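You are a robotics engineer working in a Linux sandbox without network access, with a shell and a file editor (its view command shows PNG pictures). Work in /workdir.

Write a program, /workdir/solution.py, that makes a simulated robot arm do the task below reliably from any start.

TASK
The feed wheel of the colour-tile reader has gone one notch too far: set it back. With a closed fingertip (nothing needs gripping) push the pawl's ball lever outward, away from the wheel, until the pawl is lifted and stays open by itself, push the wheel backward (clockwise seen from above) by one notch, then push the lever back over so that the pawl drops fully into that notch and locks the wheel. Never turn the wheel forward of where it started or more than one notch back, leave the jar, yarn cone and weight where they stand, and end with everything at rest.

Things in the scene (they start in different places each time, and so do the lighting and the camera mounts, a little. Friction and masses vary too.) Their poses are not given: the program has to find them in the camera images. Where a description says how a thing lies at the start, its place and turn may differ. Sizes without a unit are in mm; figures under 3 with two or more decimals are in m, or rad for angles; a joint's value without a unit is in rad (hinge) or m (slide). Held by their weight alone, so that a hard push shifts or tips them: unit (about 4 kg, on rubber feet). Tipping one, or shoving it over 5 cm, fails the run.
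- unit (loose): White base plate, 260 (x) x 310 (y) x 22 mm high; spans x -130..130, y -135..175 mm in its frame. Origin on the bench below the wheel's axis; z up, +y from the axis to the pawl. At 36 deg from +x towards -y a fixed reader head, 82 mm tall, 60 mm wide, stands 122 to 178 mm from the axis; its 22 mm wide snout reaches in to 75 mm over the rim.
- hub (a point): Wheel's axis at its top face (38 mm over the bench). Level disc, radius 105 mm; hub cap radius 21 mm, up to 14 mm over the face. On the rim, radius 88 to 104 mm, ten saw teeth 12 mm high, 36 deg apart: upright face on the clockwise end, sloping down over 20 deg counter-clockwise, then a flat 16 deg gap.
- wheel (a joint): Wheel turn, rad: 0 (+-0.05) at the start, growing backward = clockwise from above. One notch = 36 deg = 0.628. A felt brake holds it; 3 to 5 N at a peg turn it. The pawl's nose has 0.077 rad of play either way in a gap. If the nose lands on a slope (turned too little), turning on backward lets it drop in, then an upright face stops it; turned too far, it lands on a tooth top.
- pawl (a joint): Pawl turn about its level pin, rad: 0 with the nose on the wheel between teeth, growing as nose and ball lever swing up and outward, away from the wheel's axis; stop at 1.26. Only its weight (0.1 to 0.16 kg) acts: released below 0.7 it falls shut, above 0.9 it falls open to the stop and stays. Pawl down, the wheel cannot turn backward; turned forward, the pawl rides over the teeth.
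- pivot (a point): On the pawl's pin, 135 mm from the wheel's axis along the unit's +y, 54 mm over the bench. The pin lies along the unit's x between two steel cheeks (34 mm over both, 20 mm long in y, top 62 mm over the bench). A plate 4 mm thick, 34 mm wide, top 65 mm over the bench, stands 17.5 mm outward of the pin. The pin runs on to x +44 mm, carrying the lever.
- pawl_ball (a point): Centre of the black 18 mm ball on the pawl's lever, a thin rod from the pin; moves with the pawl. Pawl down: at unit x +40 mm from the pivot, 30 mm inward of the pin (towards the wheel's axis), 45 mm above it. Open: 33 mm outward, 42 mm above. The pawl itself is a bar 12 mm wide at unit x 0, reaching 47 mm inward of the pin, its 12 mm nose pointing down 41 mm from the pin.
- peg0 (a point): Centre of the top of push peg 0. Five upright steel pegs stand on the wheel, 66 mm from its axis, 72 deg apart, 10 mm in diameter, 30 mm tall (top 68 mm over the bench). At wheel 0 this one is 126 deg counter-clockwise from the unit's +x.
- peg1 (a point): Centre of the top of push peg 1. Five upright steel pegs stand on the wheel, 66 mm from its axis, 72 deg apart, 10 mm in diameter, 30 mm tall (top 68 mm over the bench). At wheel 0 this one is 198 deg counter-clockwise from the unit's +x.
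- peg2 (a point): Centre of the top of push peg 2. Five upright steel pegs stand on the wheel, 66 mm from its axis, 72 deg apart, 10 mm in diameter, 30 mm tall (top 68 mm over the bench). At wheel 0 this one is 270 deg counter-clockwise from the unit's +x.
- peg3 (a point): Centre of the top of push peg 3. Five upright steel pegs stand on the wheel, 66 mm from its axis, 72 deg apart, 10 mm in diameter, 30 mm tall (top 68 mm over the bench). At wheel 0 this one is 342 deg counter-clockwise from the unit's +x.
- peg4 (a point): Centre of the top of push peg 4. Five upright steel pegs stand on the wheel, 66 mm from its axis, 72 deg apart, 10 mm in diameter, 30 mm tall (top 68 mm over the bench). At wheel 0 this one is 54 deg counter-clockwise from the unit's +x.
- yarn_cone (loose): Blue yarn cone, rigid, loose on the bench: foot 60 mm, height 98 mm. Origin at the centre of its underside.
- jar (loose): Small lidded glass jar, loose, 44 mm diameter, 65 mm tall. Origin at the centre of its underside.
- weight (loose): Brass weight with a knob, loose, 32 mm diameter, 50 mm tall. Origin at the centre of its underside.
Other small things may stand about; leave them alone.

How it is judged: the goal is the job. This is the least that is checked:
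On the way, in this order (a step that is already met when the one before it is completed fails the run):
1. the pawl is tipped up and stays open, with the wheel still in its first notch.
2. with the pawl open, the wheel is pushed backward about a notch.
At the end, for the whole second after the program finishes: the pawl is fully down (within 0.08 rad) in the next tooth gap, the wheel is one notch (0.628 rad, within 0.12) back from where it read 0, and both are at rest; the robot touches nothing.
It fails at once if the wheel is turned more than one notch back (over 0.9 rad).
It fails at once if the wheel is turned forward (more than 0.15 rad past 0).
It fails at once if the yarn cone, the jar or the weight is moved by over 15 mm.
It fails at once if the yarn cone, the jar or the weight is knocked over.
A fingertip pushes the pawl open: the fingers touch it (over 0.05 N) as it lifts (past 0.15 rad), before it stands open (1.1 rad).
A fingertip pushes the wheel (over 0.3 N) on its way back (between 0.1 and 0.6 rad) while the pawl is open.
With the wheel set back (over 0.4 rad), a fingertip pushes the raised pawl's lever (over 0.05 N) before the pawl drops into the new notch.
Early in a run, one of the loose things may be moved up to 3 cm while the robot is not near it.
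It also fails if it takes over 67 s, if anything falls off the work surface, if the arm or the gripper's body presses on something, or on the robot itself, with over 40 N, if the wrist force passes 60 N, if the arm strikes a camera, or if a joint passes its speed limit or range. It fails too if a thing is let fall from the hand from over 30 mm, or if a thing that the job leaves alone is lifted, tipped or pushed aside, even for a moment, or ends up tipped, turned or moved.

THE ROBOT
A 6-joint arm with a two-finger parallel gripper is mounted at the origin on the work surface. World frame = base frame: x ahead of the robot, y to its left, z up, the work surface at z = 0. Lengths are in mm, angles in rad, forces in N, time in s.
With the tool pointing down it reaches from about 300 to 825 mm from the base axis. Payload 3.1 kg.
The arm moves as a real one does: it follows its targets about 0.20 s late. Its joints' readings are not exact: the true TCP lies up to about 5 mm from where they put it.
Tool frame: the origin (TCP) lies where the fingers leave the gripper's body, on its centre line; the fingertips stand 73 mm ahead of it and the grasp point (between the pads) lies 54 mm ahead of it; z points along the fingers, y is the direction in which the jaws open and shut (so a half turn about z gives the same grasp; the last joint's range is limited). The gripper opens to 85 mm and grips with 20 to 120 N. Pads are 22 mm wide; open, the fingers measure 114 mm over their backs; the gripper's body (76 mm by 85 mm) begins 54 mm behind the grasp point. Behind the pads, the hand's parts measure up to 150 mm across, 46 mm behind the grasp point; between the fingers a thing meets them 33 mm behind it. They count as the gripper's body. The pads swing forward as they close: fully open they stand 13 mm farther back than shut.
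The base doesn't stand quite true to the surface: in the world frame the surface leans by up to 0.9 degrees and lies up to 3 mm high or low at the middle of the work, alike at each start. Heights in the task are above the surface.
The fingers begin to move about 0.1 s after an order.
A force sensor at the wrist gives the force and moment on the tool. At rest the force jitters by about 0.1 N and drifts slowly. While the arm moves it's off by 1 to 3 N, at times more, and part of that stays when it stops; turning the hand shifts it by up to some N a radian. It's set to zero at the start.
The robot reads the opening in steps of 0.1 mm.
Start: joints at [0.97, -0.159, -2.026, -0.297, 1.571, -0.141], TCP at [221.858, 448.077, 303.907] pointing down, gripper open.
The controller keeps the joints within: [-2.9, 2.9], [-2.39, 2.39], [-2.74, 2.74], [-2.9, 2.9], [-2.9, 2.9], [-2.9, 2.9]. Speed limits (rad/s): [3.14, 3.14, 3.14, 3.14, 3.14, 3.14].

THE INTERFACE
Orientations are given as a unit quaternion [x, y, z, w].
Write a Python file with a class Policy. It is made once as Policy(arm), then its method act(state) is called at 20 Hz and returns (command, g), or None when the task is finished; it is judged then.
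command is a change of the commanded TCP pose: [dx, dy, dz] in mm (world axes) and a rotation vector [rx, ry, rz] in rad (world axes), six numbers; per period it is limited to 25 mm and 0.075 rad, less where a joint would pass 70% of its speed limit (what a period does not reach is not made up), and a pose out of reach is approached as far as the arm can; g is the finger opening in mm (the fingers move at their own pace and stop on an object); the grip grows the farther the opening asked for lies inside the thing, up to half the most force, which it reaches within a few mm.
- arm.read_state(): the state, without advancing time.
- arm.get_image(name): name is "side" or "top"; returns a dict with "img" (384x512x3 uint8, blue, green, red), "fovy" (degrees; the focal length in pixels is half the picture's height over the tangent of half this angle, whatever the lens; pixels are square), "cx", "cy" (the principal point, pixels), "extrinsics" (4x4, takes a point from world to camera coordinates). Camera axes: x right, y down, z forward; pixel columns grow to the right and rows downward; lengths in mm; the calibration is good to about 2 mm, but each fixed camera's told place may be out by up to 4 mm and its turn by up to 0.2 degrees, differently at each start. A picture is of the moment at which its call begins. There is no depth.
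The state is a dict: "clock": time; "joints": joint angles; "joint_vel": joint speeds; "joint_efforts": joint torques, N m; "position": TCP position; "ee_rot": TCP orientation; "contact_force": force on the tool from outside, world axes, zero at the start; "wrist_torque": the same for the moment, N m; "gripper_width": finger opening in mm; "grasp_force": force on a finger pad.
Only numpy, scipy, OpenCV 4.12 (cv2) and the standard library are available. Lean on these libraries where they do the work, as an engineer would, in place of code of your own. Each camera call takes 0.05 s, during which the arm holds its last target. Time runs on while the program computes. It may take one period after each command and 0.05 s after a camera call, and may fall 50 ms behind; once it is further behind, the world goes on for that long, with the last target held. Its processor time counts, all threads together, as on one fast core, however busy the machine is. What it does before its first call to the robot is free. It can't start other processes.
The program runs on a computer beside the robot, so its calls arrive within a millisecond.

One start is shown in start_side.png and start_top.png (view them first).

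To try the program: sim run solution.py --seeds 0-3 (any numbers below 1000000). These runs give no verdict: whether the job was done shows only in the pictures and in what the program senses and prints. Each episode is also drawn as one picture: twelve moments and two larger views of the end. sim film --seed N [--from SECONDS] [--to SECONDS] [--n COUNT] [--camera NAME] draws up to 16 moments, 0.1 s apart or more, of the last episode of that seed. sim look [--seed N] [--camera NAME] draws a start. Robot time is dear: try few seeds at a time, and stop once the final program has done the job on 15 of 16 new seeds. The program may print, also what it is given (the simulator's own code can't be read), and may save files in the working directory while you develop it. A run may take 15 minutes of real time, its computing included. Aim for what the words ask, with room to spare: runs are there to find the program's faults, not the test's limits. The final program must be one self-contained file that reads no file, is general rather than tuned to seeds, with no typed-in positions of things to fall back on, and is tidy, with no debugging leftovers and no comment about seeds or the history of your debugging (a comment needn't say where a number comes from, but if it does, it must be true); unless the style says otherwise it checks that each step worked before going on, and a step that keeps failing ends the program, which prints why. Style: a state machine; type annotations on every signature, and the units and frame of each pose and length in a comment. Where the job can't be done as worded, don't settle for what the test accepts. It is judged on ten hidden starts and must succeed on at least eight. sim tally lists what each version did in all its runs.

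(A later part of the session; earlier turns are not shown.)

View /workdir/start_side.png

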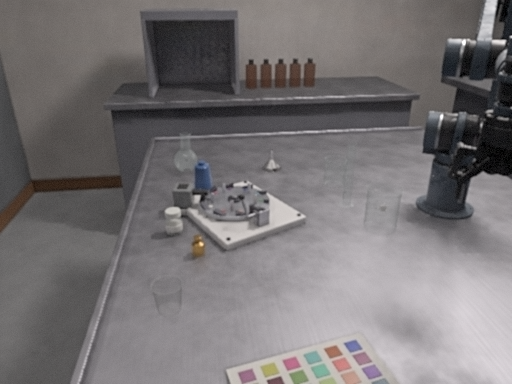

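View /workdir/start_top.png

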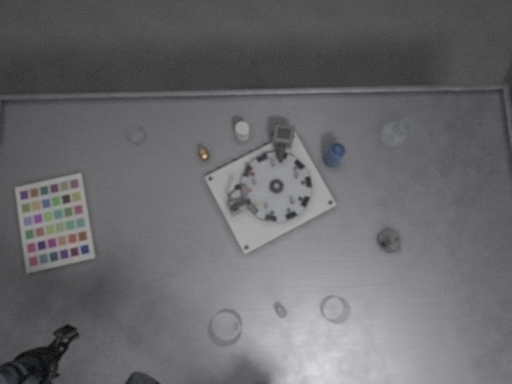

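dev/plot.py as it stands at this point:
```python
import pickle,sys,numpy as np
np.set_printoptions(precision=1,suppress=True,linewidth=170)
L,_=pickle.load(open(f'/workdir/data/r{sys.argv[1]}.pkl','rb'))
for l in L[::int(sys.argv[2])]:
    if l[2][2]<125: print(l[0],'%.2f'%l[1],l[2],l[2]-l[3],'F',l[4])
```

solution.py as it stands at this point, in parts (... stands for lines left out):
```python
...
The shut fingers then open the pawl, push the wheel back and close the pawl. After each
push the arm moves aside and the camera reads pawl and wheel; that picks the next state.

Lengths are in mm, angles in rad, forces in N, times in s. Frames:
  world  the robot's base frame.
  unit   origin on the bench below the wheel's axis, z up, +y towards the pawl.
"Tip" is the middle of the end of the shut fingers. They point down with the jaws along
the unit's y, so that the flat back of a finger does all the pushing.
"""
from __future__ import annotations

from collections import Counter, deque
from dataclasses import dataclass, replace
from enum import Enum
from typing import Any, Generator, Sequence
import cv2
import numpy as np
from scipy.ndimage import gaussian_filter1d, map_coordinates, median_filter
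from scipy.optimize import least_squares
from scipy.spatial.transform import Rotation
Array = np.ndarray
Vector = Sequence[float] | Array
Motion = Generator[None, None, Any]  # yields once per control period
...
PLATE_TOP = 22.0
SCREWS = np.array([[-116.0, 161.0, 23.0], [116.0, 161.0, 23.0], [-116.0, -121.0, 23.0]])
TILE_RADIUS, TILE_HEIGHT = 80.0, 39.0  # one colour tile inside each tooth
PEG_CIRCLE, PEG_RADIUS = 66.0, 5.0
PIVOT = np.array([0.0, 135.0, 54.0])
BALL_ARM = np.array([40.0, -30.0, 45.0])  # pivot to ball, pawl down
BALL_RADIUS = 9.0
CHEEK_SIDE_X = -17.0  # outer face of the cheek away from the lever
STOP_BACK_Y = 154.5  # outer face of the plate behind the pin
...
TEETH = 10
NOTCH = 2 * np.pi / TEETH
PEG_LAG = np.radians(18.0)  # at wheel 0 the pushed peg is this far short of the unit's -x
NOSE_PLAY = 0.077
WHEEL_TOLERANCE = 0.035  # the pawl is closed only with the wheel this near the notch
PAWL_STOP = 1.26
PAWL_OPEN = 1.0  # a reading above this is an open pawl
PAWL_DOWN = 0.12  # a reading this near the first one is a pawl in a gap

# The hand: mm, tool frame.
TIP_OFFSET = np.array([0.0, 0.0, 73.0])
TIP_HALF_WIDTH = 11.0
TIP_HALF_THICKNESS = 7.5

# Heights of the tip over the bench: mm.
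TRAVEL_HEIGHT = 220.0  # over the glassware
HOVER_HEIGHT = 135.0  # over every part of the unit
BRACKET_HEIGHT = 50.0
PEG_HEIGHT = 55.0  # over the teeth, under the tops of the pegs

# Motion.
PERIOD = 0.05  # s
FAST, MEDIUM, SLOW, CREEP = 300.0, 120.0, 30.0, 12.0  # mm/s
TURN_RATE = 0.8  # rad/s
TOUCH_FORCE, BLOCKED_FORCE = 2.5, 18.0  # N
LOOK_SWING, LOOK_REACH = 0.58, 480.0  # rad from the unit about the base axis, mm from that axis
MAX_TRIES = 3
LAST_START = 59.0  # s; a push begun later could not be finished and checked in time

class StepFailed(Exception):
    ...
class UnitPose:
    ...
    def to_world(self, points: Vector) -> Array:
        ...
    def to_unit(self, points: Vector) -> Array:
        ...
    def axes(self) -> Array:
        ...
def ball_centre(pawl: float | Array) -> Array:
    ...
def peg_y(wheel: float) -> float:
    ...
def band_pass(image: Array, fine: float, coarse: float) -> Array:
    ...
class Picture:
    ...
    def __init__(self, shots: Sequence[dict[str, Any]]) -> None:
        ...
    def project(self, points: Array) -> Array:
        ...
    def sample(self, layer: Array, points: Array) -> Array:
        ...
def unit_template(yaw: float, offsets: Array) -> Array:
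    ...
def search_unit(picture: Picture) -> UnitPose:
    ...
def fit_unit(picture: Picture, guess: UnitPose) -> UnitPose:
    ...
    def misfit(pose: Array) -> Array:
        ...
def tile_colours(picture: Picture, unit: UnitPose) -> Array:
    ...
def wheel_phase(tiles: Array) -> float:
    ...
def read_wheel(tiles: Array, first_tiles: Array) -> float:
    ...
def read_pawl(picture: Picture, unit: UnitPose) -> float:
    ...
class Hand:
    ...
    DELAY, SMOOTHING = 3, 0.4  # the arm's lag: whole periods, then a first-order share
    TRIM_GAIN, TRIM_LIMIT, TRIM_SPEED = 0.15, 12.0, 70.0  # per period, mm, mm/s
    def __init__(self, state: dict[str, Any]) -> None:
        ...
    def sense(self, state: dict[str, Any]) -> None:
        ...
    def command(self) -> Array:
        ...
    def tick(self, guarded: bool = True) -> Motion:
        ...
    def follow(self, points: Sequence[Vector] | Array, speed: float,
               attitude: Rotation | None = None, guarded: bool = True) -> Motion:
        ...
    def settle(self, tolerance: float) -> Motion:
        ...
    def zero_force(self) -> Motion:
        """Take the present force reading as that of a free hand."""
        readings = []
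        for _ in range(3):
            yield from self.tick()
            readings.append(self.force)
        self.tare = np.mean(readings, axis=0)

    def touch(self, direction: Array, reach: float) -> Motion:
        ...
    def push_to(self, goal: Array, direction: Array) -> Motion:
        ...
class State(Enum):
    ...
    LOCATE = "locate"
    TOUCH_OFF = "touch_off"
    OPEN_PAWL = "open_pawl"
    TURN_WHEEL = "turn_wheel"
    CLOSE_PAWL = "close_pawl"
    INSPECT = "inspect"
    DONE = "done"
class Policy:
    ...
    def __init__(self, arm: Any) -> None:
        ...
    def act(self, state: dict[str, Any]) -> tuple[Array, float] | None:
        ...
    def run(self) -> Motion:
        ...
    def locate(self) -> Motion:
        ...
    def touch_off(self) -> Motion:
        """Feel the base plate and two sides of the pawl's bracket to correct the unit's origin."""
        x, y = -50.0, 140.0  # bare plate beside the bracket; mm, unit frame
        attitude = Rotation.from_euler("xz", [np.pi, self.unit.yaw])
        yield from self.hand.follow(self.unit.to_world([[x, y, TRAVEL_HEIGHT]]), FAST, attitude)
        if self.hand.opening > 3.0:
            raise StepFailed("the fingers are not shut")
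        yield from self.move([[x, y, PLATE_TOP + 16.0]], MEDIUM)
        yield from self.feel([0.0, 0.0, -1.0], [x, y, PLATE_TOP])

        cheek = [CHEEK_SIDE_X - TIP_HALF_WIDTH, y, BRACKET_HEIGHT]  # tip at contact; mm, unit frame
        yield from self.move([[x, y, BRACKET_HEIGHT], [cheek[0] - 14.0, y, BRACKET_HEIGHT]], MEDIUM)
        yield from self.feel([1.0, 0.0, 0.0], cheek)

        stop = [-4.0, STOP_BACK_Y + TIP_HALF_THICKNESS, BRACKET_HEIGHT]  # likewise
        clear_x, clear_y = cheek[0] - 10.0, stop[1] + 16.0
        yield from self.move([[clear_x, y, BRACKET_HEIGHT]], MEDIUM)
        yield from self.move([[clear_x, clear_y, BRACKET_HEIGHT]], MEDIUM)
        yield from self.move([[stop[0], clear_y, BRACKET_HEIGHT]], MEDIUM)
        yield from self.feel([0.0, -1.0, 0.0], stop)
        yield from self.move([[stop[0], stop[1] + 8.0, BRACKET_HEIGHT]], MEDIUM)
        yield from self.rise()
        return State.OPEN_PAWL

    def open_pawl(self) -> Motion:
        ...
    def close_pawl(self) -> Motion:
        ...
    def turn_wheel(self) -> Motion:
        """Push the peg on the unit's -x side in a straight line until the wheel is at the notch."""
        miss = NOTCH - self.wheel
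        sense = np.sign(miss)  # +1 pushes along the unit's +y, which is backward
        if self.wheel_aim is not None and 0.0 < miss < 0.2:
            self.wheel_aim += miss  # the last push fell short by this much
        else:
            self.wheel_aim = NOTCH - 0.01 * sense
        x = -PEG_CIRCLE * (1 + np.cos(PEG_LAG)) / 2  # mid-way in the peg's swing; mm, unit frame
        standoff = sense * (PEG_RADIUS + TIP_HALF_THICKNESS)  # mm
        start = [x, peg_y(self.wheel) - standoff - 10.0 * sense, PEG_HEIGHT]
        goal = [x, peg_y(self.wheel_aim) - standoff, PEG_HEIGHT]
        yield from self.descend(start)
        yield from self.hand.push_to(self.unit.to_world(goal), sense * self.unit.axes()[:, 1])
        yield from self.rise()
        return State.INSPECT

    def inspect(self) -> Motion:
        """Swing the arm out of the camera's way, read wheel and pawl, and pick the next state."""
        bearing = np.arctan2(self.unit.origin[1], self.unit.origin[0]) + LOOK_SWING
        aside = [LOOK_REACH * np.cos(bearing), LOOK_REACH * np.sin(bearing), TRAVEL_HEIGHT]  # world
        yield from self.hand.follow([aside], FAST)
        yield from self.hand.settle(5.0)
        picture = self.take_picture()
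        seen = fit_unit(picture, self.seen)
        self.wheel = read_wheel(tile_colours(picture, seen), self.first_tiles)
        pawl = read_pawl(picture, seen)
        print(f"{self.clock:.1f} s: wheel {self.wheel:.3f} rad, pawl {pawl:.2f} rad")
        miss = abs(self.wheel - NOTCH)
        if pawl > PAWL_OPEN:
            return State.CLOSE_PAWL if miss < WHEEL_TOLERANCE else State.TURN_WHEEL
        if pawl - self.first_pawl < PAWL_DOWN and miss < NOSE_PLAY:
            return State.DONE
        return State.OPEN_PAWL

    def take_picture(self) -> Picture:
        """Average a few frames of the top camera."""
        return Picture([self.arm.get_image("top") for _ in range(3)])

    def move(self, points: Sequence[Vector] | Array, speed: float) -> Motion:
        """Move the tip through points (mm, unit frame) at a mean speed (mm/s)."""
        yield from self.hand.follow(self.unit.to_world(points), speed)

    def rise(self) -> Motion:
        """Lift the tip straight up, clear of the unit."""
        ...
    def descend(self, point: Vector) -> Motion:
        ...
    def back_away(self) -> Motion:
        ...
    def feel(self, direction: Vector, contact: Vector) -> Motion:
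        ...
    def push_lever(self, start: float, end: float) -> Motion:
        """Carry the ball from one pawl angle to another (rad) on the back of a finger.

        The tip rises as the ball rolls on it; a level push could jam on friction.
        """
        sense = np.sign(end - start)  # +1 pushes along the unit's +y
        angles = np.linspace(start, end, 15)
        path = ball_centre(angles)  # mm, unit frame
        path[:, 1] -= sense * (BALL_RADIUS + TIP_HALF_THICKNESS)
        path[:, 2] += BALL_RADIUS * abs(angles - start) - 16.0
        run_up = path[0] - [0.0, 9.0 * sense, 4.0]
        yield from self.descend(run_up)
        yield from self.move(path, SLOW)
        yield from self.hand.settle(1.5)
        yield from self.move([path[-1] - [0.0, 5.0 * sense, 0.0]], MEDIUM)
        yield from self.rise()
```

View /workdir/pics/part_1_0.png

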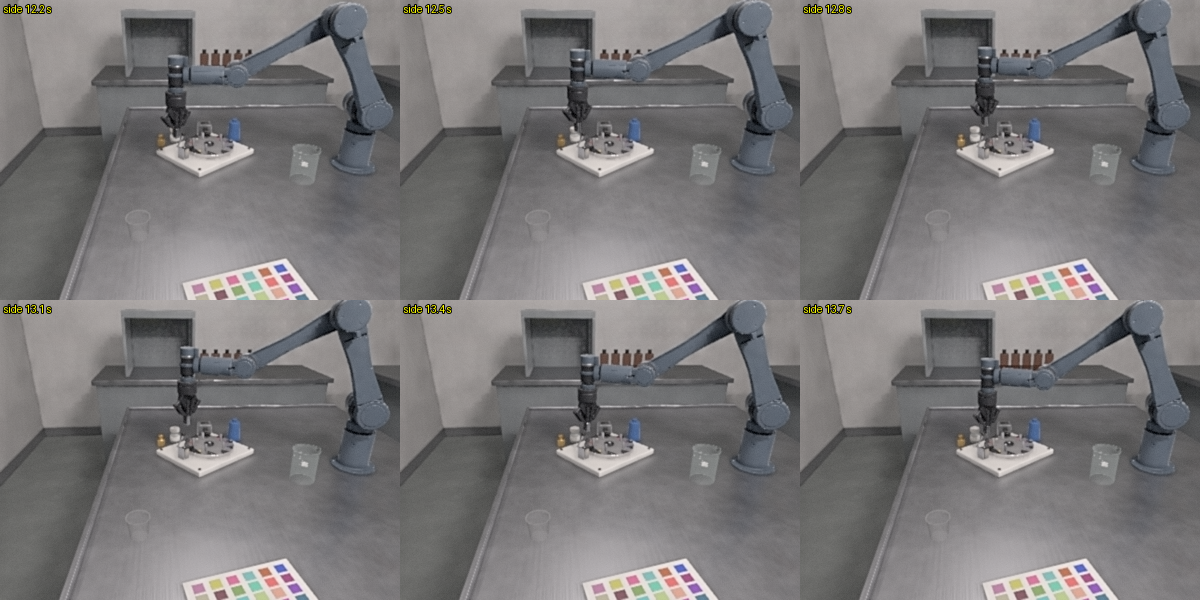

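```bash
cd /workdir; cat solution.py > dev/fing.py; cat >> dev/fing.py <<'E'

import pickle
class Policy(Policy):
    def run(s):
        out=[]
        E=s.arm.get_image('side')['extrinsics'];c=-E[:3,:3].T@E[:3,3];p=np.array([480,590,330.]);a=np.arctan2(*(c-p)[1::-1])
        for y in (a,a-np.pi/2):
            yield from s.hand.follow([p],FAST,Rotation.from_euler('xz',[np.pi,y]),False)
            for _ in range(12): yield
            out.append(([s.arm.get_image('side') for _ in range(4)],s.hand.tip,s.hand.rotation.as_matrix()))
        pickle.dump(out,open('/workdir/data/fing.pkl','wb'))
E
sim run dev/fing.py --seeds 0; python3 -c "
import pickle,cv2,numpy as np
from solution import *
O=[]
for k,(sh,tip,R) in enumerate(pickle.load(open('data/fing.pkl','rb'))):
    p=Picture(sh);im=np.mean([s['img'] for s in sh],0).astype(np.float32)
    a,b=np.meshgrid(np.arange(-75,75,.2),np.arange(-120,20,.2))
    P=tip+a[...,None]*R[:,1-k]+b[...,None]*R[:,2]
    o=cv2.remap(im,p.project(P).astype(np.float32),None,cv2.INTER_CUBIC);o=(np.clip(o/200,0,1)**.7*255).astype(np.uint8)
    for x in range(25,750,50):
        for y in range(0,700,50): cv2.circle(o,(x,y),1,(0,0,255),-1)
    cv2.circle(o,(375,600),4,(0,255,0),1);O.append(o)
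cv2.imwrite('/tmp/a.png',np.hstack(O))"
```

View /tmp/a.png

```text
seed 0: ran (6.05 s)
  peaks (forces smoothed over 0.04 s; joint_speed as a share of its limit): {'wrist_N': 2.64, 'joint_speed': 0.54}
seed 0 drawn, picture: /workdir/pics/film_19_0.png
1 run
```

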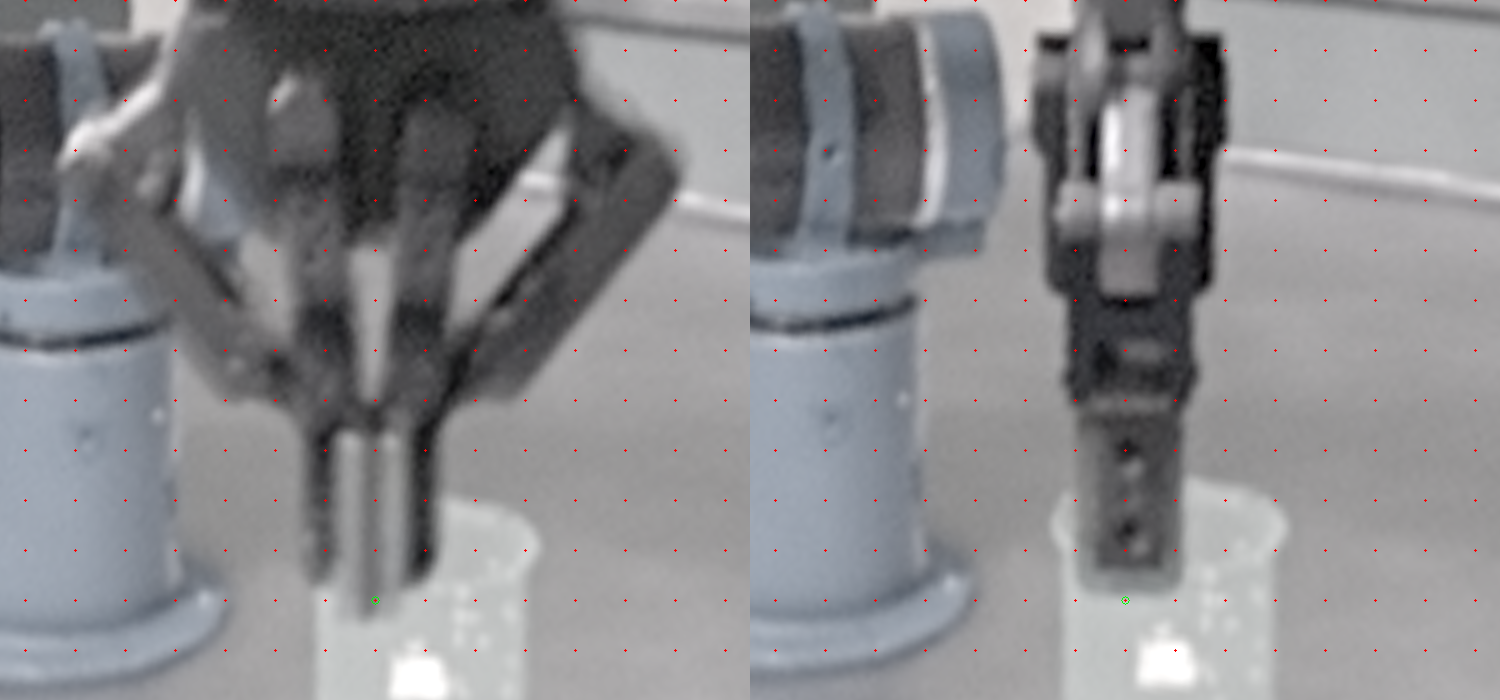

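```bash
cd /workdir; python3 - <<'E'
s=open('solution.py').read()
def r(a,b):
    global s
    assert s.count(a)==1,a
    s=s.replace(a,b)
r('''the unit's y, so that the flat back of a finger does all the pushing.''','''the unit's x, so that the flat sides of the pads do all the pushing, along the unit's y.''')
r('''TIP_HALF_WIDTH = 11.0
TIP_HALF_THICKNESS = 7.5
''','''TIP_HALF_WIDTH = 11.0  # to the sides of the pads
TIP_HALF_THICKNESS = 13.5  # to the backs of the shut fingers
''')
r("BRACKET_HEIGHT = 50.0\nPEG_HEIGHT = 55.0","BRACKET_HEIGHT = 45.0\nPEG_HEIGHT = 56.0")
r("300.0, 120.0, 30.0, 12.0","300.0, 80.0, 25.0, 10.0")
r('''        x, y = -50.0, 140.0  # bare plate beside the bracket; mm, unit frame
        attitude = Rotation.from_euler("xz", [np.pi, self.unit.yaw])
        yield from self.hand.follow(self.unit.to_world([[x, y, TRAVEL_HEIGHT]]), FAST, attitude)
''','''        x, y = -62.0, 138.0  # bare plate beside the bracket; mm, unit frame
        above = self.unit.to_world([[x, y, TRAVEL_HEIGHT]])
        yield from self.hand.follow(above, FAST, self.attitude(), guarded=False)
        yield from self.hand.zero_force()  # turning the hand has shifted the reading
''')
r("CHEEK_SIDE_X - TIP_HALF_WIDTH","CHEEK_SIDE_X - TIP_HALF_THICKNESS")
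r("stop = [-4.0, STOP_BACK_Y + TIP_HALF_THICKNESS","stop = [0.0, STOP_BACK_Y + TIP_HALF_WIDTH")
r("cheek[0] - 10.0, stop[1] + 16.0","cheek[0] - 12.0, stop[1] + 15.0")
r("PEG_RADIUS + TIP_HALF_THICKNESS","PEG_RADIUS + TIP_HALF_WIDTH")
r("BALL_RADIUS + TIP_HALF_THICKNESS","BALL_RADIUS + TIP_HALF_WIDTH")
r("on the back of a finger","on the side of the pads")
r("bearing = np.arctan2(self.unit.origin[1], self.unit.origin[0]) + LOOK_SWING","bearing = self.unit.bearing() + LOOK_SWING")
r('''.as_matrix()

''','''.as_matrix()

    def bearing(self) -> float:
        """Direction of the origin from the base axis: rad, from the world's +x."""
        return float(np.arctan2(self.origin[1], self.origin[0]))

''')
r('''    def move(self''','''    def attitude(self) -> Rotation:
        """Tool to world: pointing down, jaws along the unit's x, the last joint well in range."""
        least = self.unit.bearing() - 0.7  # rad; the tool's x heads within a half turn above this
        heading = least + (self.unit.yaw + np.pi / 2 - least) % np.pi
        return Rotation.from_euler("xz", [np.pi, heading])

    def move(self''')
r("yield from self.move([[x, y, PLATE_TOP + 16.0]], MEDIUM)","yield from self.move([[x, y, PLATE_TOP + 16.0]], 1.5 * MEDIUM)")
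r('''        for _ in range(3):
            yield from self.tick()
''','''        for _ in range(3):
            yield
''')
open('solution.py','w').write(s)
E
cat solution.py dev/tail.py > dev/logged.py; sim run dev/logged.py --seeds 0;  python3 dev/plot.py 552_-154 2 | awk '$2>6'
```

```text
seed 0: ran (36.29 s, 0.09 s of it while the program computed)
  peaks (forces smoothed over 0.04 s; joint_speed as a share of its limit): {'wrist_N': 10.19, 'joint_speed': 0.33}
  printed:
    feel 6.2 [0.0, 0.0, -1.0] [ 0.   0.  -0.5]
    feel 8.6 [1.0, 0.0, 0.0] [-5. -0.  0.]
    feel 12.9 [0.0, -1.0, 0.0] [-0. -5.  0.]
    20.0 s: wheel 0.038 rad, pawl 1.32 rad
    27.2 s: wheel 0.618 rad, pawl 1.29 rad
    34.8 s: wheel 0.618 rad, pawl 0.03 rad
    Done: the wheel is one notch back and the pawl is down.
    log 552_-154 yaw -0.93 w0 0.038 p0 0.04
seed 0 drawn, picture: /workdir/pics/film_20_0.png
1 run
touch_off 6.09 [-61.9 137.9  22.7] [ 0.1 -0.1 -0. ] F [0.  0.2 0.1]
touch_off 6.19 [-61.9 137.9  21.8] [ 0.1 -0.1  0. ] F [ 0.1 -0.   0.2]
touch_off 6.29 [-61.7 138.1  21.9] [0.3 0.1 0.6] F [-4.4 -5.2  8.1]
touch_off 6.39 [-61.7 138.1  21.9] [ 0.3  0.1 -0.9] F [-4.6 -5.3  7.8]
touch_off 6.49 [-62.7 137.   23. ] [-0.8 -1.  -5.2] F [-0.2 -0.3 -1.4]
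touch_off 6.59 [-63.2 136.5  30.5] [-1.3 -1.5 -6.2] F [ 0.3 -0.3  0.4]
touch_off 6.69 [-61.8 138.   36.9] [-4.8  0.  -5.1] F [0.2 0.6 0.4]
touch_off 6.79 [-57.  140.7  42. ] [-6.8  2.7 -2. ] F [-0.  -0.  -0.1]
touch_off 6.89 [-51.4 141.   45.7] [-4.9  3.   1.1] F [0.2 0.1 0.9]
touch_off 6.99 [-46.6 139.5  47.5] [-1.4  1.5  2.6] F [0.2 0.2 0.3]
touch_off 7.09 [-42.4 137.5  48.6] [ 2.3 -0.5  3.7] F [-0.4 -0.   0.5]
touch_off 7.19 [-39.3 134.9  47.8] [ 5.3 -3.1  2.8] F [-0.1  0.3  0.6]
touch_off 7.29 [-40.1 134.9  45.8] [ 4.4 -3.1  0.8] F [-0.2  0.1 -0. ]
touch_off 7.39 [-41.4 135.4  44.3] [ 3.1 -2.6 -0.7] F [ 0.  -0.   0.5]
touch_off 7.49 [-41.7 136.2  44.1] [ 2.8 -1.8 -0.9] F [0.1 0.1 0.4]
touch_off 7.59 [-42.7 137.5  44.2] [ 1.8 -0.5 -0.8] F [ 0.2 -0.  -0. ]
touch_off 7.69 [-44.4 139.2  44.4] [ 0.1  1.2 -0.6] F [-0.   0.   0.3]
touch_off 7.79 [-45.5 140.2  44.5] [-1.   2.2 -0.5] F [0.  0.2 0. ]
touch_off 7.89 [-46.  140.4  44.4] [-1.7  2.4 -0.6] F [0.2 0.2 0.3]
touch_off 7.99 [-46.4 140.   43.8] [-2.8  2.  -1.2] F [ 0.1 -0.2 -0.1]
touch_off 8.09 [-46.3 140.   43.9] [-3.6  2.  -1.1] F [0.1 0.  0. ]
touch_off 8.19 [-45.9 139.7  43.9] [-4.1  1.7 -1.1] F [-0.2  0.2  0.2]
touch_off 8.29 [-44.  138.1  43.9] [-3.3  0.1 -1.1] F [0.3 0.3 0.2]
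touch_off 8.39 [-42.  136.5  43.9] [-2.3 -1.5 -1.1] F [-0.1 -0.4 -0.2]
touch_off 8.49 [-38.6 136.6  45.6] [ 0.2 -1.4  0.6] F [0.  0.  0.3]
touch_off 8.59 [-36.1 136.4  45.8] [ 1.7 -1.6  0.8] F [ 0.3 -0.2 -0.2]
touch_off 8.69 [-30.5 137.1  45.5] [ 1.3 -0.9  0.5] F [-3.9 -3.2  2.4]
touch_off 8.79 [-30.6 137.3  45.4] [ 2.1 -0.2  0.2] F [-2.3 -1.7  1.2]
touch_off 8.89 [-31.8 136.4  44.3] [ 5.5 -1.2 -0.9] F [ 1.2 -1.1 -0.1]
touch_off 8.99 [-36.9 137.   42.7] [ 3.8 -1.2 -2.4] F [ 0.3 -0.7  0.1]
touch_off 9.09 [-40.6 140.4  43.1] [ 1.2 -1.4 -1.9] F [ 0.5 -0.7  0.4]
touch_off 9.19 [-42.8 148.6  46.7] [-0.6 -1.1  1.7] F [ 0.7 -0.6  0.4]
touch_off 9.29 [-43.2 159.9  49.1] [-0.8 -0.2  4.1] F [ 0.3  0.1 -0.2]
touch_off 9.39 [-44.  169.8  48.5] [-1.6 -0.2  3.5] F [-0.1 -0.4  0.3]
touch_off 9.49 [-44.6 176.9  47.8] [-2.1  0.4  2.8] F [-0.2 -0.1  0.2]
touch_off 9.59 [-44.5 181.3  47.3] [-3.6  2.2  2.3] F [0.3 0.2 0.3]
touch_off 9.69 [-42.4 185.1  46.7] [-7.1  5.1  1.7] F [ 0. -0.  0.]
touch_off 9.79 [-34.2 186.5  46. ] [-8.4  6.1  1. ] F [-1.1  0.2  0.1]
touch_off 9.89 [-18.9 182.8  45.5] [-3.7  2.4  0.5] F [-0.4 -0.4 -0.3]
touch_off 9.99 [ -4.7 178.2  45.2] [ 1.9 -2.3  0.2] F [-0.7  0.1 -0.6]
touch_off 10.09 [  1.3 177.   45.1] [ 3.6 -3.5  0.1] F [-0.1  0.6  0. ]
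touch_off 10.19 [  2.  178.   45.1] [ 2.9 -2.5  0.1] F [-0.1  0.2  0. ]
touch_off 10.29 [  2.5 178.4  45.1] [ 2.9 -2.1  0.1] F [ 0.3 -0.1 -0. ]
touch_off 10.39 [  2.  179.2  45.1] [ 2.1 -1.3  0.1] F [ 0.2 -0.1 -0.2]
touch_off 10.49 [  0.3 180.8  45.1] [0.3 0.3 0.1] F [ 0.3 -0.1 -0.1]
touch_off 10.59 [ -1.1 182.   45.1] [-1.1  1.5  0.1] F [-0.2  0.1  0.1]
touch_off 10.69 [ -1.9 182.6  45.1] [-1.9  2.1  0.1] F [-0.   0.1  0.1]
touch_off 10.79 [ -1.9 182.6  45.1] [-1.9  2.7  0.1] F [ 0.  -0.3 -0. ]
touch_off 10.89 [ -2.  182.7  45.1] [-2.   3.6  0.1] F [-0.1 -0.   0.1]
touch_off 10.99 [ -3.2 181.5  43.3] [-3.2  3.3 -1.7] F [-0.2  0.  -0.2]
touch_off 11.09 [ -3.7 179.1  41.4] [-3.7  1.8 -3.6] F [-0.1 -0.1 -0.6]
touch_off 11.19 [ -1.9 176.7  42.9] [-1.9  0.5 -2.1] F [-0.6 -0.1 -0.3]
touch_off 11.29 [  0.1 174.4  44.7] [ 0.1 -0.9 -0.3] F [-0.2 -0.3 -0.1]
touch_off 11.39 [  1.6 172.5  46. ] [ 1.6 -1.8  1. ] F [-0.  -0.1 -0. ]
touch_off 11.49 [  1.7 171.6  46.6] [ 1.7 -1.7  1.6] F [-0.3  0.1 -0.4]
touch_off 11.59 [  1.6 170.9  46.8] [ 1.6 -1.3  1.8] F [-0.3  0.1  0. ]
touch_off 11.69 [  1.2 170.4  46.5] [ 1.2 -0.9  1.5] F [-0.1 -0.1  0.1]
touch_off 11.79 [  0.7 169.8  46.1] [ 0.7 -0.5  1.1] F [-0.1  0.1 -0.2]
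touch_off 11.89 [  0.3 169.1  45.7] [ 0.3 -0.1  0.7] F [ 0.2  0.1 -0.3]
touch_off 11.99 [  0.  168.3  45.3] [0.  0.1 0.3] F [-0.1  0.2 -0.1]
touch_off 12.09 [ -0.1 167.4  45. ] [-0.1  0.2  0. ] F [-0.1  0.3 -0.1]
touch_off 12.19 [ -0.2 166.5  44.9] [-0.2  0.2 -0.1] F [-0.1  0.1 -0.1]
touch_off 12.29 [ -0.2 165.4  44.8] [-0.2  0.2 -0.2] F [-0.3  0.1 -0.1]
touch_off 12.39 [ -0.1 164.4  44.8] [-0.1  0.1 -0.2] F [-0.4  0.1 -0.1]
touch_off 12.49 [ -0.1 163.3  44.9] [-0.1  0.1 -0.1] F [-0.4  0.3 -0. ]
touch_off 12.59 [ -0.1 162.3  44.9] [-0.1  0.  -0.1] F [-0.3  0.2 -0.1]
touch_off 12.69 [ -0.  161.3  44.9] [-0.   0.  -0.1] F [-0.1  0.  -0.1]
touch_off 12.79 [ -0.1 160.5  45. ] [-0.1  0.2  0. ] F [ 0.7  1.5 -0.8]
touch_off 12.89 [ -0.8 160.5  45.3] [-0.8  1.3  0.3] F [ 1.6  2.  -0.7]
touch_off 12.99 [ -1.  165.5  45.5] [-1.   2.2  0.5] F [ 6.1  8.1 -4.3]
touch_off 13.09 [ -1.1 165.5  45.5] [-0.9 -0.1  0.4] F [ 3.9  5.9 -3.2]
touch_off 13.19 [  0.5 167.3  47.5] [ 0.6 -3.   2.5] F [-0.2  0.2  0.4]
touch_off 13.29 [  1.5 169.   49.5] [ 1.6 -3.4  1.7] F [ 0.1 -0.2 -0.2]
touch_off 13.39 [ -0.2 169.5  52.1] [-0.2 -3.6 -6.1] F [-0.1 -0.  -2.1]
touch_off 13.49 [ -0.3 171.2  67.4] [-0.3 -2.1 -8.3] F [-0.8 -0.3 -0.8]
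touch_off 13.59 [  0.2 172.5  88. ] [ 0.2 -1.  -8.6] F [-0.1  0.1 -0.8]
open_pawl 13.69 [  0.6 173.2 107.5] [ 0.6 -0.3 -8.1] F [-0.4  0.3  0.3]
open_pawl 13.79 [  0.7 173.3 121.1] [ 0.7 -0.2 -6.6] F [ 0.3 -0.7  1. ]
open_pawl 14.99 [ 39.8  76.7 114.8] [-0.2  0.7  2.9] F [-0.3 -0.4  0.1]
open_pawl 15.09 [ 39.3  76.5 102.3] [-0.7  0.4  1.2] F [-0.9 -0.1 -0. ]
open_pawl 15.19 [39.1 76.3 91.4] [-0.9  0.3  0.1] F [-0.1  0.5  0.1]
open_pawl 15.29 [38.9 76.2 83.7] [-1.1  0.2 -0.6] F [-0.4  0.1 -0.5]
open_pawl 15.39 [39.  76.3 79.8] [-1.   0.3 -1.1] F [ 0.1 -0.2 -0.1]
open_pawl 15.49 [39.2 76.4 78.5] [-0.8  0.4 -1.2] F [-0.2 -0.2  0. ]
open_pawl 15.59 [39.2 76.5 78. ] [-0.8  0.4 -1.2] F [-0.  -0.1  0.1]
open_pawl 15.69 [39.4 76.1 77.8] [-0.6 -0.3 -1.5] F [ 0.  -0.1 -0.1]
open_pawl 15.79 [39.4 76.1 77.6] [-0.6 -1.  -2. ] F [-0.1  0.3 -0. ]
open_pawl 15.89 [39.5 76.3 77.6] [-0.5 -2.  -2.4] F [-0.4  0.1 -0.4]
open_pawl 15.99 [41.1 77.4 79.5] [ 1.1 -2.4 -1.1] F [-0.2 -0.4  0.1]
open_pawl 16.09 [41.5 79.9 81.5] [ 1.5 -1.6  0. ] F [-0.1  0.2  0. ]
open_pawl 16.19 [41.2 83.2 83.2] [ 1.2 -0.5  0.7] F [ 0.1  0.1 -0.3]
open_pawl 16.29 [40.6 86.4 84.9] [0.6 0.5 1. ] F [ 1.  -1.5  0.3]
open_pawl 16.39 [40.6 89.3 87.1] [0.6 1.  1.4] F [ 1.1 -2.2  1.2]
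open_pawl 16.49 [40.  92.3 88.7] [0.  1.3 1.1] F [ 0.6 -1.2  0.7]
open_pawl 16.59 [39.4 95.2 89.9] [-0.6  1.3  0.5] F [ 0.4 -1.3  0.3]
open_pawl 16.69 [39.1 98.3 91.3] [-0.9  1.2  0.1] F [-0.1 -1.1  0.4]
open_pawl 16.79 [ 39.2 101.3  92.7] [-0.8  0.9 -0. ] F [ 0.3 -0.8  0.3]
open_pawl 16.89 [ 39.2 104.5  94. ] [-0.8  0.6 -0.2] F [ 0.3 -0.5  0.5]
open_pawl 16.99 [ 39.3 107.9  95.2] [-0.7  0.3 -0.3] F [-0.3 -0.6  0.3]
open_pawl 17.09 [ 39.5 111.4  96.1] [-0.5  0.1 -0.4] F [-0.3 -0.4  0.2]
open_pawl 17.19 [ 39.8 114.8  97. ] [-0.2 -0.1 -0.2] F [-0.1 -0.4 -0.2]
open_pawl 17.29 [ 40.1 118.3  97.7] [ 0.1 -0.2  0. ] F [-0.3 -0.5 -0.2]
open_pawl 17.39 [ 40.3 121.8  98.1] [ 0.3 -0.2  0.2] F [-0.1 -0.2 -0.2]
open_pawl 17.49 [ 40.3 125.1  98.3] [ 0.3 -0.1  0.3] F [-0.2 -0.1 -0.5]
open_pawl 17.59 [ 40.3 128.1  98.2] [ 0.3 -0.1  0.3] F [-0.4 -0.1 -0.3]
open_pawl 17.69 [ 40.2 130.9  97.9] [0.2 0.  0.3] F [-0.5 -0.3 -0.1]
open_pawl 17.79 [ 40.1 133.3  97.4] [0.1 0.1 0.2] F [-0.1 -0.2  0.1]
open_pawl 17.89 [ 40.  135.3  97. ] [0.  0.1 0.1] F [-0.4  0.3 -0.1]
open_pawl 17.99 [ 40.  136.8  96.5] [-0.   0.2  0. ] F [-0.4 -0.1 -0. ]
open_pawl 18.09 [ 40.  138.   96.2] [-0.   0.2  0. ] F [-0.2 -0.2  0.1]
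open_pawl 18.19 [ 40.  138.8  96. ] [-0.   0.2 -0. ] F [-0.1 -0.3 -0.1]
open_pawl 18.29 [ 40.1 138.7  95.9] [ 0.1  0.3 -0. ] F [ 0.1 -0.1 -0. ]
open_pawl 18.39 [ 40.  138.7  95.9] [0.  2.8 0. ] F [-0.1 -0.1 -0. ]
open_pawl 18.49 [ 39.3 137.5  96.3] [-0.7  2.8 -2.2] F [-0.3  0.  -1.1]
open_pawl 18.59 [ 38.7 135.2 103.8] [-1.3  0.9 -3.7] F [-0.6 -0.1  0.2]
inspect 18.69 [ 37.6 132.7 113.7] [-2.4 -1.5 -6.2] F [-0.6 -0.2 -1. ]
turn_wheel 21.94 [-60.3 -42.3 124.1] [4.1 1.7 4.3] F [-0.5  0.8  1. ]
turn_wheel 22.04 [-61.3 -42.3 113.3] [3.1 1.7 3.6] F [-0.3 -0.   0.6]
turn_wheel 22.14 [-61.5 -42.2 101.7] [2.9 1.8 3.6] F [-0.2  0.5 -0. ]
turn_wheel 22.24 [-61.6 -42.2  89.9] [2.8 1.8 3.5] F [-0.4 -0.4  0.4]
turn_wheel 22.34 [-61.7 -42.2  78.8] [2.7 1.8 3.4] F [-0.5  0.2 -0.2]
turn_wheel 22.44 [-61.8 -42.3  69.6] [2.5 1.7 3. ] F [-0.6  0.  -0.3]
turn_wheel 22.54 [-62.4 -42.6  62.7] [2.  1.4 2.2] F [-0.3 -0.1 -0.4]
turn_wheel 22.64 [-63.6 -42.5  58.7] [0.8 1.5 1.1] F [-0.2 -0.3 -0.1]
turn_wheel 22.74 [-64.5 -42.7  56.6] [-0.1  1.3  0. ] F [-0.2  0.   0.2]
turn_wheel 22.84 [-65.1 -43.   55.5] [-0.7  0.9 -0.7] F [-0.2  0.3 -0. ]
turn_wheel 22.94 [-65.5 -43.3  55. ] [-1.1  0.6 -1. ] F [-0.4  0.1  0.1]
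turn_wheel 23.04 [-65.6 -43.3  54.8] [-1.2 -0.  -1.3] F [ 0.1 -0.2  0.2]
turn_wheel 23.14 [-66.3 -42.7  54.1] [-1.9 -0.7 -1.9] F [-0.2 -0.   0.2]
turn_wheel 23.24 [-67.3 -41.7  53.2] [-2.9 -1.5 -2.8] F [-0.6 -0.4 -0.4]
turn_wheel 23.34 [-65.7 -38.8  54.7] [-1.4 -0.9 -1.3] F [-0.1  0.1  0.3]
turn_wheel 23.44 [-64.7 -35.5  55.7] [-0.3 -0.5 -0.3] F [-0.5 -0.1 -0. ]
turn_wheel 23.54 [-64.3 -32.7  55.8] [ 0.1 -0.9 -0.2] F [-4.3 -5.7  2.7]
turn_wheel 23.64 [-64.4 -29.1  55.6] [-0.1 -0.9 -0.4] F [-4.4 -5.2  0.8]
turn_wheel 23.74 [-64.5 -25.2  55.6] [-0.1 -0.7 -0.4] F [-4.1 -4.4  0.6]
turn_wheel 23.84 [-64.5 -21.1  55.7] [-0.1 -0.5 -0.3] F [-3.5 -3.9  0.3]
turn_wheel 23.94 [-64.5 -17.   55.7] [-0.1 -0.2 -0.3] F [-3.1 -3.4 -0.2]
turn_wheel 24.04 [-64.4 -13.1  55.9] [ 0.   0.  -0.1] F [-3.3 -3.7 -1.8]
turn_wheel 24.14 [-63.9  -9.4  56.3] [0.5 0.3 0.3] F [-1.7 -3.4 -2.8]
turn_wheel 24.24 [-63.3  -6.1  57. ] [1.1 0.6 1. ] F [-0.3 -2.9 -3. ]
turn_wheel 24.34 [-62.9  -3.3  57.4] [1.4 0.8 1.4] F [ 0.6 -3.6 -2.8]
turn_wheel 24.44 [-62.8  -1.2  57.6] [1.6 0.8 1.6] F [ 1.6 -3.9 -2.7]
turn_wheel 24.54 [-62.8   0.2  57.6] [1.6 0.7 1.6] F [ 3.  -3.8 -1.6]
turn_wheel 24.64 [-63.1   1.   57.5] [1.3 0.7 1.5] F [ 3.2 -3.8  0.4]
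turn_wheel 24.74 [-63.6   1.4  57.2] [0.8 0.6 1.2] F [ 2.9 -4.3  2. ]
turn_wheel 24.84 [-64.1   1.9  56.8] [0.3 0.5 0.8] F [ 2.5 -3.9  2.7]
turn_wheel 24.94 [-64.1   2.6  56.6] [0.3 0.7 0.6] F [ 2.4 -3.8  2.4]
turn_wheel 25.04 [-64.4   3.1  56.3] [0.  0.7 0.3] F [ 2.2 -3.9  2.7]
turn_wheel 25.14 [-64.6   3.5  56. ] [-0.2  0.6  0. ] F [ 2.  -3.8  3.1]
turn_wheel 25.24 [-64.8   3.7  55.7] [-0.4  0.3 -0.3] F [ 1.8 -3.7  3. ]
turn_wheel 25.34 [-64.8   3.8  55.7] [-0.4  0.9 -0.3] F [ 1.3 -3.5  2.2]
turn_wheel 25.44 [-67.3   3.2  53.6] [-2.9  2.4 -2.4] F [-0.5  0.2 -0.4]
turn_wheel 25.54 [-68.9   0.5  51.8] [-4.5  2.4 -4.2] F [-0.3  0.2 -0.6]
turn_wheel 25.64 [-66.8  -2.   54.6] [-2.4  1.4 -2.1] F [-0.6 -0.2 -1. ]
turn_wheel 25.74 [-65.7  -5.4  61. ] [-1.4 -1.5 -2.2] F [-0.6 -0.  -0.3]
turn_wheel 25.84 [-66.4  -7.7  72.7] [-2.  -3.5 -5. ] F [-0.1 -0.1 -0.7]
turn_wheel 25.94 [-65.   -7.6  91.8] [-0.6 -3.4 -5.2] F [ 0.1  0.2 -0.1]
inspect 26.04 [-64.2  -7.3 110.5] [ 0.2 -3.1 -5. ] F [ 0.3 -0.8  0.3]
inspect 26.14 [-64.   -7.2 123.8] [ 0.3 -3.  -3.8] F [0.4 0.4 0. ]
close_pawl 29.49 [ 38.2 201.2 118.3] [-1.8  3.6  2. ] F [-0.8  0.  -0. ]
close_pawl 29.59 [ 37.5 200.7 106. ] [-2.5  3.   0.9] F [-0.9 -0.2 -0.1]
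close_pawl 29.69 [ 37.1 200.4  94.4] [-2.9  2.7  0.3] F [-0.4 -0.1 -0.8]
close_pawl 29.79 [ 36.9 200.1  84.9] [-3.1  2.4 -0.2] F [-0.8  0.3 -0.3]
close_pawl 29.89 [ 36.7 200.   79. ] [-3.3  2.4 -0.6] F [-0.3  0.2 -0.6]
close_pawl 29.99 [ 36.9 200.2  76.8] [-3.1  2.5 -0.7] F [-0.4  0.3 -0.2]
close_pawl 30.09 [ 37.  200.3  76.1] [-3.   2.6 -0.6] F [-0.   0.   0.1]
close_pawl 30.19 [ 37.5 199.9  75.9] [-2.5  2.2 -0.6] F [-0.3  0.1  0.2]
close_pawl 30.29 [ 38.9 198.6  75.8] [-1.1  0.9 -0.5] F [-0.2  0.3 -0. ]
close_pawl 30.39 [ 40.3 197.4  75.8] [ 0.3 -0.3 -0.5] F [-0.1  0.2 -0.2]
close_pawl 30.49 [ 41.  196.7  75.9] [ 1.  -0.8 -0.5] F [-0.3  0.3  0. ]
close_pawl 30.59 [ 41.4 196.1  75.7] [ 1.4 -1.1 -0.9] F [ 0.1 -0.   0.2]
close_pawl 30.69 [ 40.8 195.2  74.3] [ 0.8 -1.2 -2.6] F [-0.4 -0.   0.1]
close_pawl 30.79 [ 40.1 194.   72.9] [ 0.1 -1.3 -4.5] F [-0.6  0.1 -0.3]
close_pawl 30.89 [ 40.2 193.   74.9] [ 0.2 -0.7 -3.2] F [-0.4 -0.1 -0.2]
close_pawl 30.99 [ 40.7 192.1  79. ] [0.7 0.3 0. ] F [-0.2  0.3  0.6]
close_pawl 31.09 [ 40.5 190.2  81.8] [0.5 0.5 1.8] F [-0.1  0.1 -0. ]
close_pawl 31.19 [ 40.3 188.   84.2] [0.3 0.6 2.5] F [-0.   0.6 -0.3]
close_pawl 31.29 [ 40.3 185.6  86.4] [0.3 0.5 2.8] F [-0.   1.  -0.2]
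close_pawl 31.39 [ 40.2 183.   88.5] [0.2 0.6 2.7] F [0.6 1.2 1. ]
close_pawl 31.49 [ 39.5 180.5  89.7] [-0.5  0.9  1.9] F [0.2 0.7 0.9]
close_pawl 31.59 [ 38.5 177.7  90.5] [-1.5  1.2  0.6] F [-0.2  1.1  0.6]
close_pawl 31.69 [ 38.6 173.7  91.4] [-1.4  0.5 -0.3] F [-0.7  0.8  0.5]
close_pawl 31.79 [ 39.  169.4  92.3] [-1.  -0.4 -1.1] F [-0.5  0.8  0.1]
close_pawl 31.89 [ 39.5 165.3  93.6] [-0.5 -1.  -1.4] F [-0.5  0.2 -0.1]
close_pawl 31.99 [ 40.  161.6  95. ] [ 0.  -1.2 -1.2] F [-0.4  0.1 -0.2]
close_pawl 32.09 [ 40.7 158.5  96.8] [ 0.7 -0.8 -0.3] F [-0.3  0.2 -0.1]
close_pawl 32.19 [ 40.9 155.5  98.1] [ 0.9 -0.5  0.2] F [-0.2  0.2  0. ]
close_pawl 32.29 [ 40.9 152.6  98.9] [ 0.9 -0.1  0.6] F [-0.   0.3 -0.3]
close_pawl 32.39 [ 40.7 149.9  99.3] [0.7 0.  0.7] F [-0.2  0.2  0.1]
close_pawl 32.49 [ 40.5 147.3  99.4] [0.5 0.1 0.6] F [-0.5  0.5  0.2]
close_pawl 32.59 [ 40.3 145.1  99.3] [0.3 0.1 0.5] F [-0.  -0.1  0.2]
close_pawl 32.69 [ 40.1 143.1  99.1] [0.1 0.1 0.4] F [-0.3  0.2  0.3]
close_pawl 32.79 [ 40.  141.6  98.8] [0.  0.  0.2] F [-0.2 -0.1  0.4]
close_pawl 32.89 [ 40.  140.5  98.6] [-0.  -0.1  0.1] F [-0.1  0.1  0. ]
close_pawl 32.99 [ 40.  139.9  98.5] [-0. -0. -0.] F [-0.1 -0.   0. ]
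close_pawl 33.09 [ 39.9 140.   98.5] [-0.1 -1.6  0. ] F [-0.3  0.2  0.1]
close_pawl 33.19 [ 40.4 140.4  99.1] [ 0.4 -3.1  0.1] F [-0.   0.6  0.1]
close_pawl 33.29 [ 40.5 141.6 101.9] [ 0.5 -2.7 -2.6] F [-0.5  0.6 -0.7]
close_pawl 33.39 [ 40.1 143.1 110.5] [ 0.1 -1.4 -4.6] F [-0.9 -0.4 -0.3]
inspect 33.49 [ 40.6 145.2 123.5] [ 0.6  0.6 -2.5] F [-0.7  0.6  0.7]
```

View /workdir/pics/film_20_0.png

```bash
cd /workdir; sim run dev/logged.py --seeds 1-4
```

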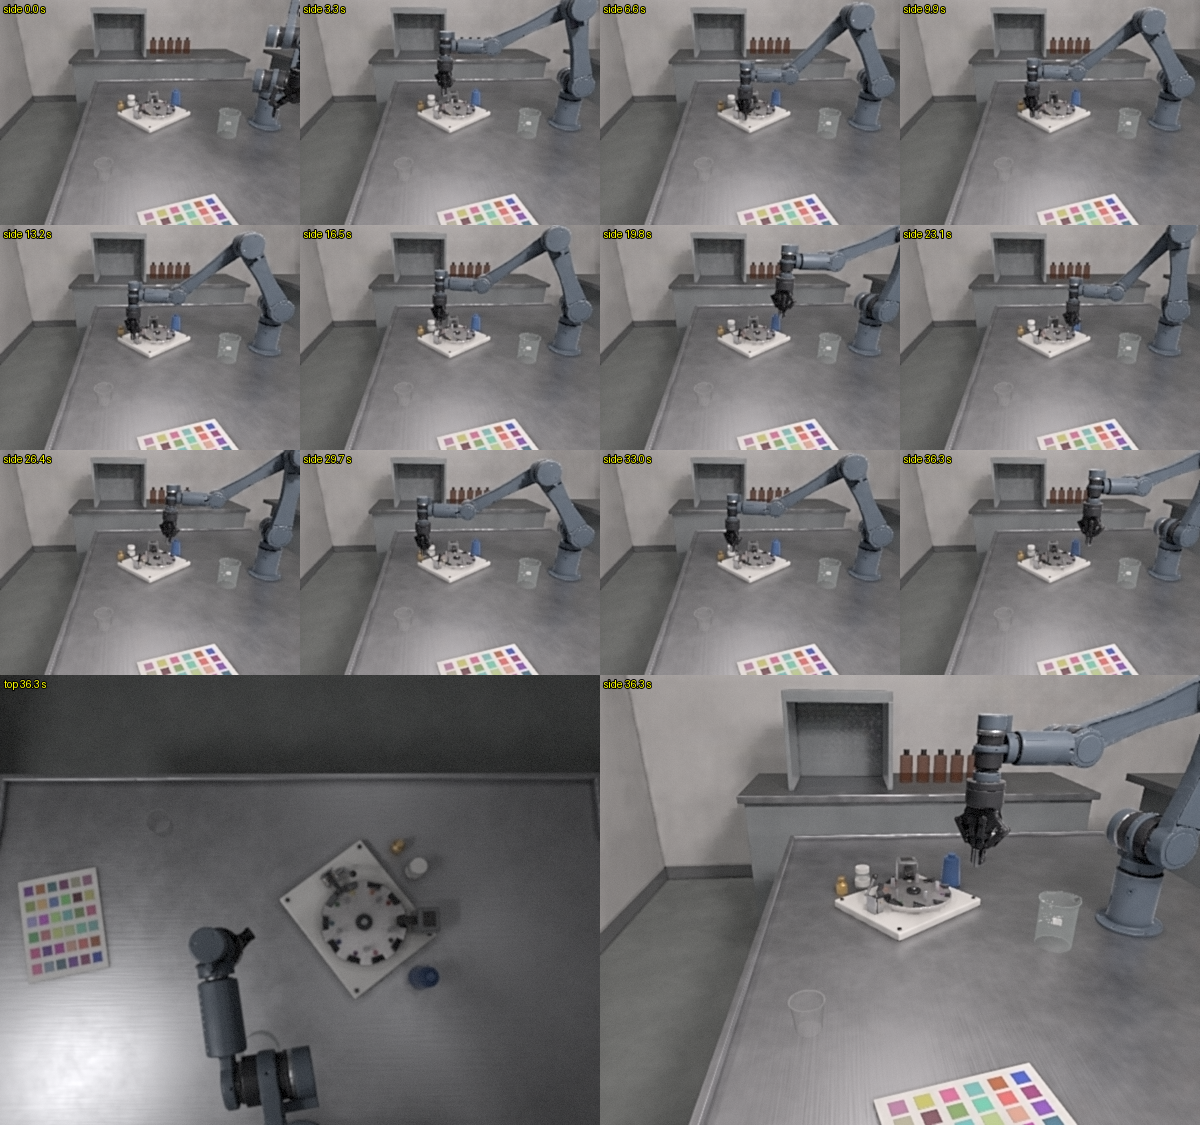

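```text
seed 1: ran (20.39 s, 0.09 s of it while the program computed)
  peaks (forces smoothed over 0.04 s; joint_speed as a share of its limit): {'wrist_N': 22.81, 'joint_speed': 0.62}
  printed:
    feel 5.3 [0.0, 0.0, -1.0] [ 0.   0.  -1.9]
    TOUCH_OFF failed: the hand met something (24 N).
    feel 11.5 [0.0, 0.0, -1.0] [ 0.  0. -0.]
    TOUCH_OFF failed: the hand met something (19 N).
    feel 17.6 [0.0, 0.0, -1.0] [0.  0.  0.1]
    TOUCH_OFF failed: the hand met something (21 N).
    Giving up: TOUCH_OFF failed 3 times; the hand met something (21 N).
    log 492_121 yaw 0.36 w0 -0.034 p0 0.01
seed 2: ran (36.47 s, 0.12 s of it while the program computed)
  peaks (forces smoothed over 0.04 s; joint_speed as a share of its limit): {'wrist_N': 12.28, 'joint_speed': 0.37}
  printed:
    feel 6.0 [0.0, 0.0, -1.0] [ 0.   0.  -1.9]
    feel 8.3 [1.0, 0.0, 0.0] [-8.3  0.   0. ]
    feel 12.6 [0.0, -1.0, 0.0] [ 0. -4.  0.]
    19.9 s: wheel 0.048 rad, pawl 1.31 rad
    27.3 s: wheel 0.620 rad, pawl 1.32 rad
    35.0 s: wheel 0.619 rad, pawl 0.02 rad
    Done: the wheel is one notch back and the pawl is down.
    log 637_15 yaw -0.40 w0 0.049 p0 0.02
seed 3: ran (20.9 s, 0.1 s of it while the program computed)
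  peaks (forces smoothed over 0.04 s; joint_speed as a share of its limit): {'wrist_N': 33.8, 'joint_speed': 0.57}
  printed:
    feel 6.0 [0.0, 0.0, -1.0] [0.  0.  0.4]
    TOUCH_OFF failed: the hand met something (25 N).
    TOUCH_OFF failed: the hand met something (18 N).
    feel 18.1 [0.0, 0.0, -1.0] [ 0.  0. -0.]
    TOUCH_OFF failed: the hand met something (19 N).
    Giving up: TOUCH_OFF failed 3 times; the hand met something (19 N).
    log 473_-191 yaw 0.22 w0 -0.019 p0 0.01
seed 4: ran (37.13 s, 0.18 s of it while the program computed)
  peaks (forces smoothed over 0.04 s; joint_speed as a share of its limit): {'wrist_N': 14.75, 'joint_speed': 0.45}
  printed:
    feel 5.8 [0.0, 0.0, -1.0] [ 0.   0.  -1.5]
    feel 8.2 [1.0, 0.0, 0.0] [-2.1  0.   0. ]
    feel 12.4 [0.0, -1.0, 0.0] [-0.   0.8  0. ]
    20.1 s: wheel 0.048 rad, pawl 1.31 rad
    28.3 s: wheel 0.618 rad, pawl 1.30 rad
    35.7 s: wheel 0.617 rad, pawl 0.02 rad
    Done: the wheel is one notch back and the pawl is down.
    log 600_14 yaw 0.05 w0 0.047 p0 0.03
seed 1 drawn, picture: /workdir/pics/film_24_1.png
seed 2 drawn, picture: /workdir/pics/film_24_2.png
seed 3 drawn, picture: /workdir/pics/film_24_3.png
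seed 4 drawn, picture: /workdir/pics/film_24_4.png
4 run
```

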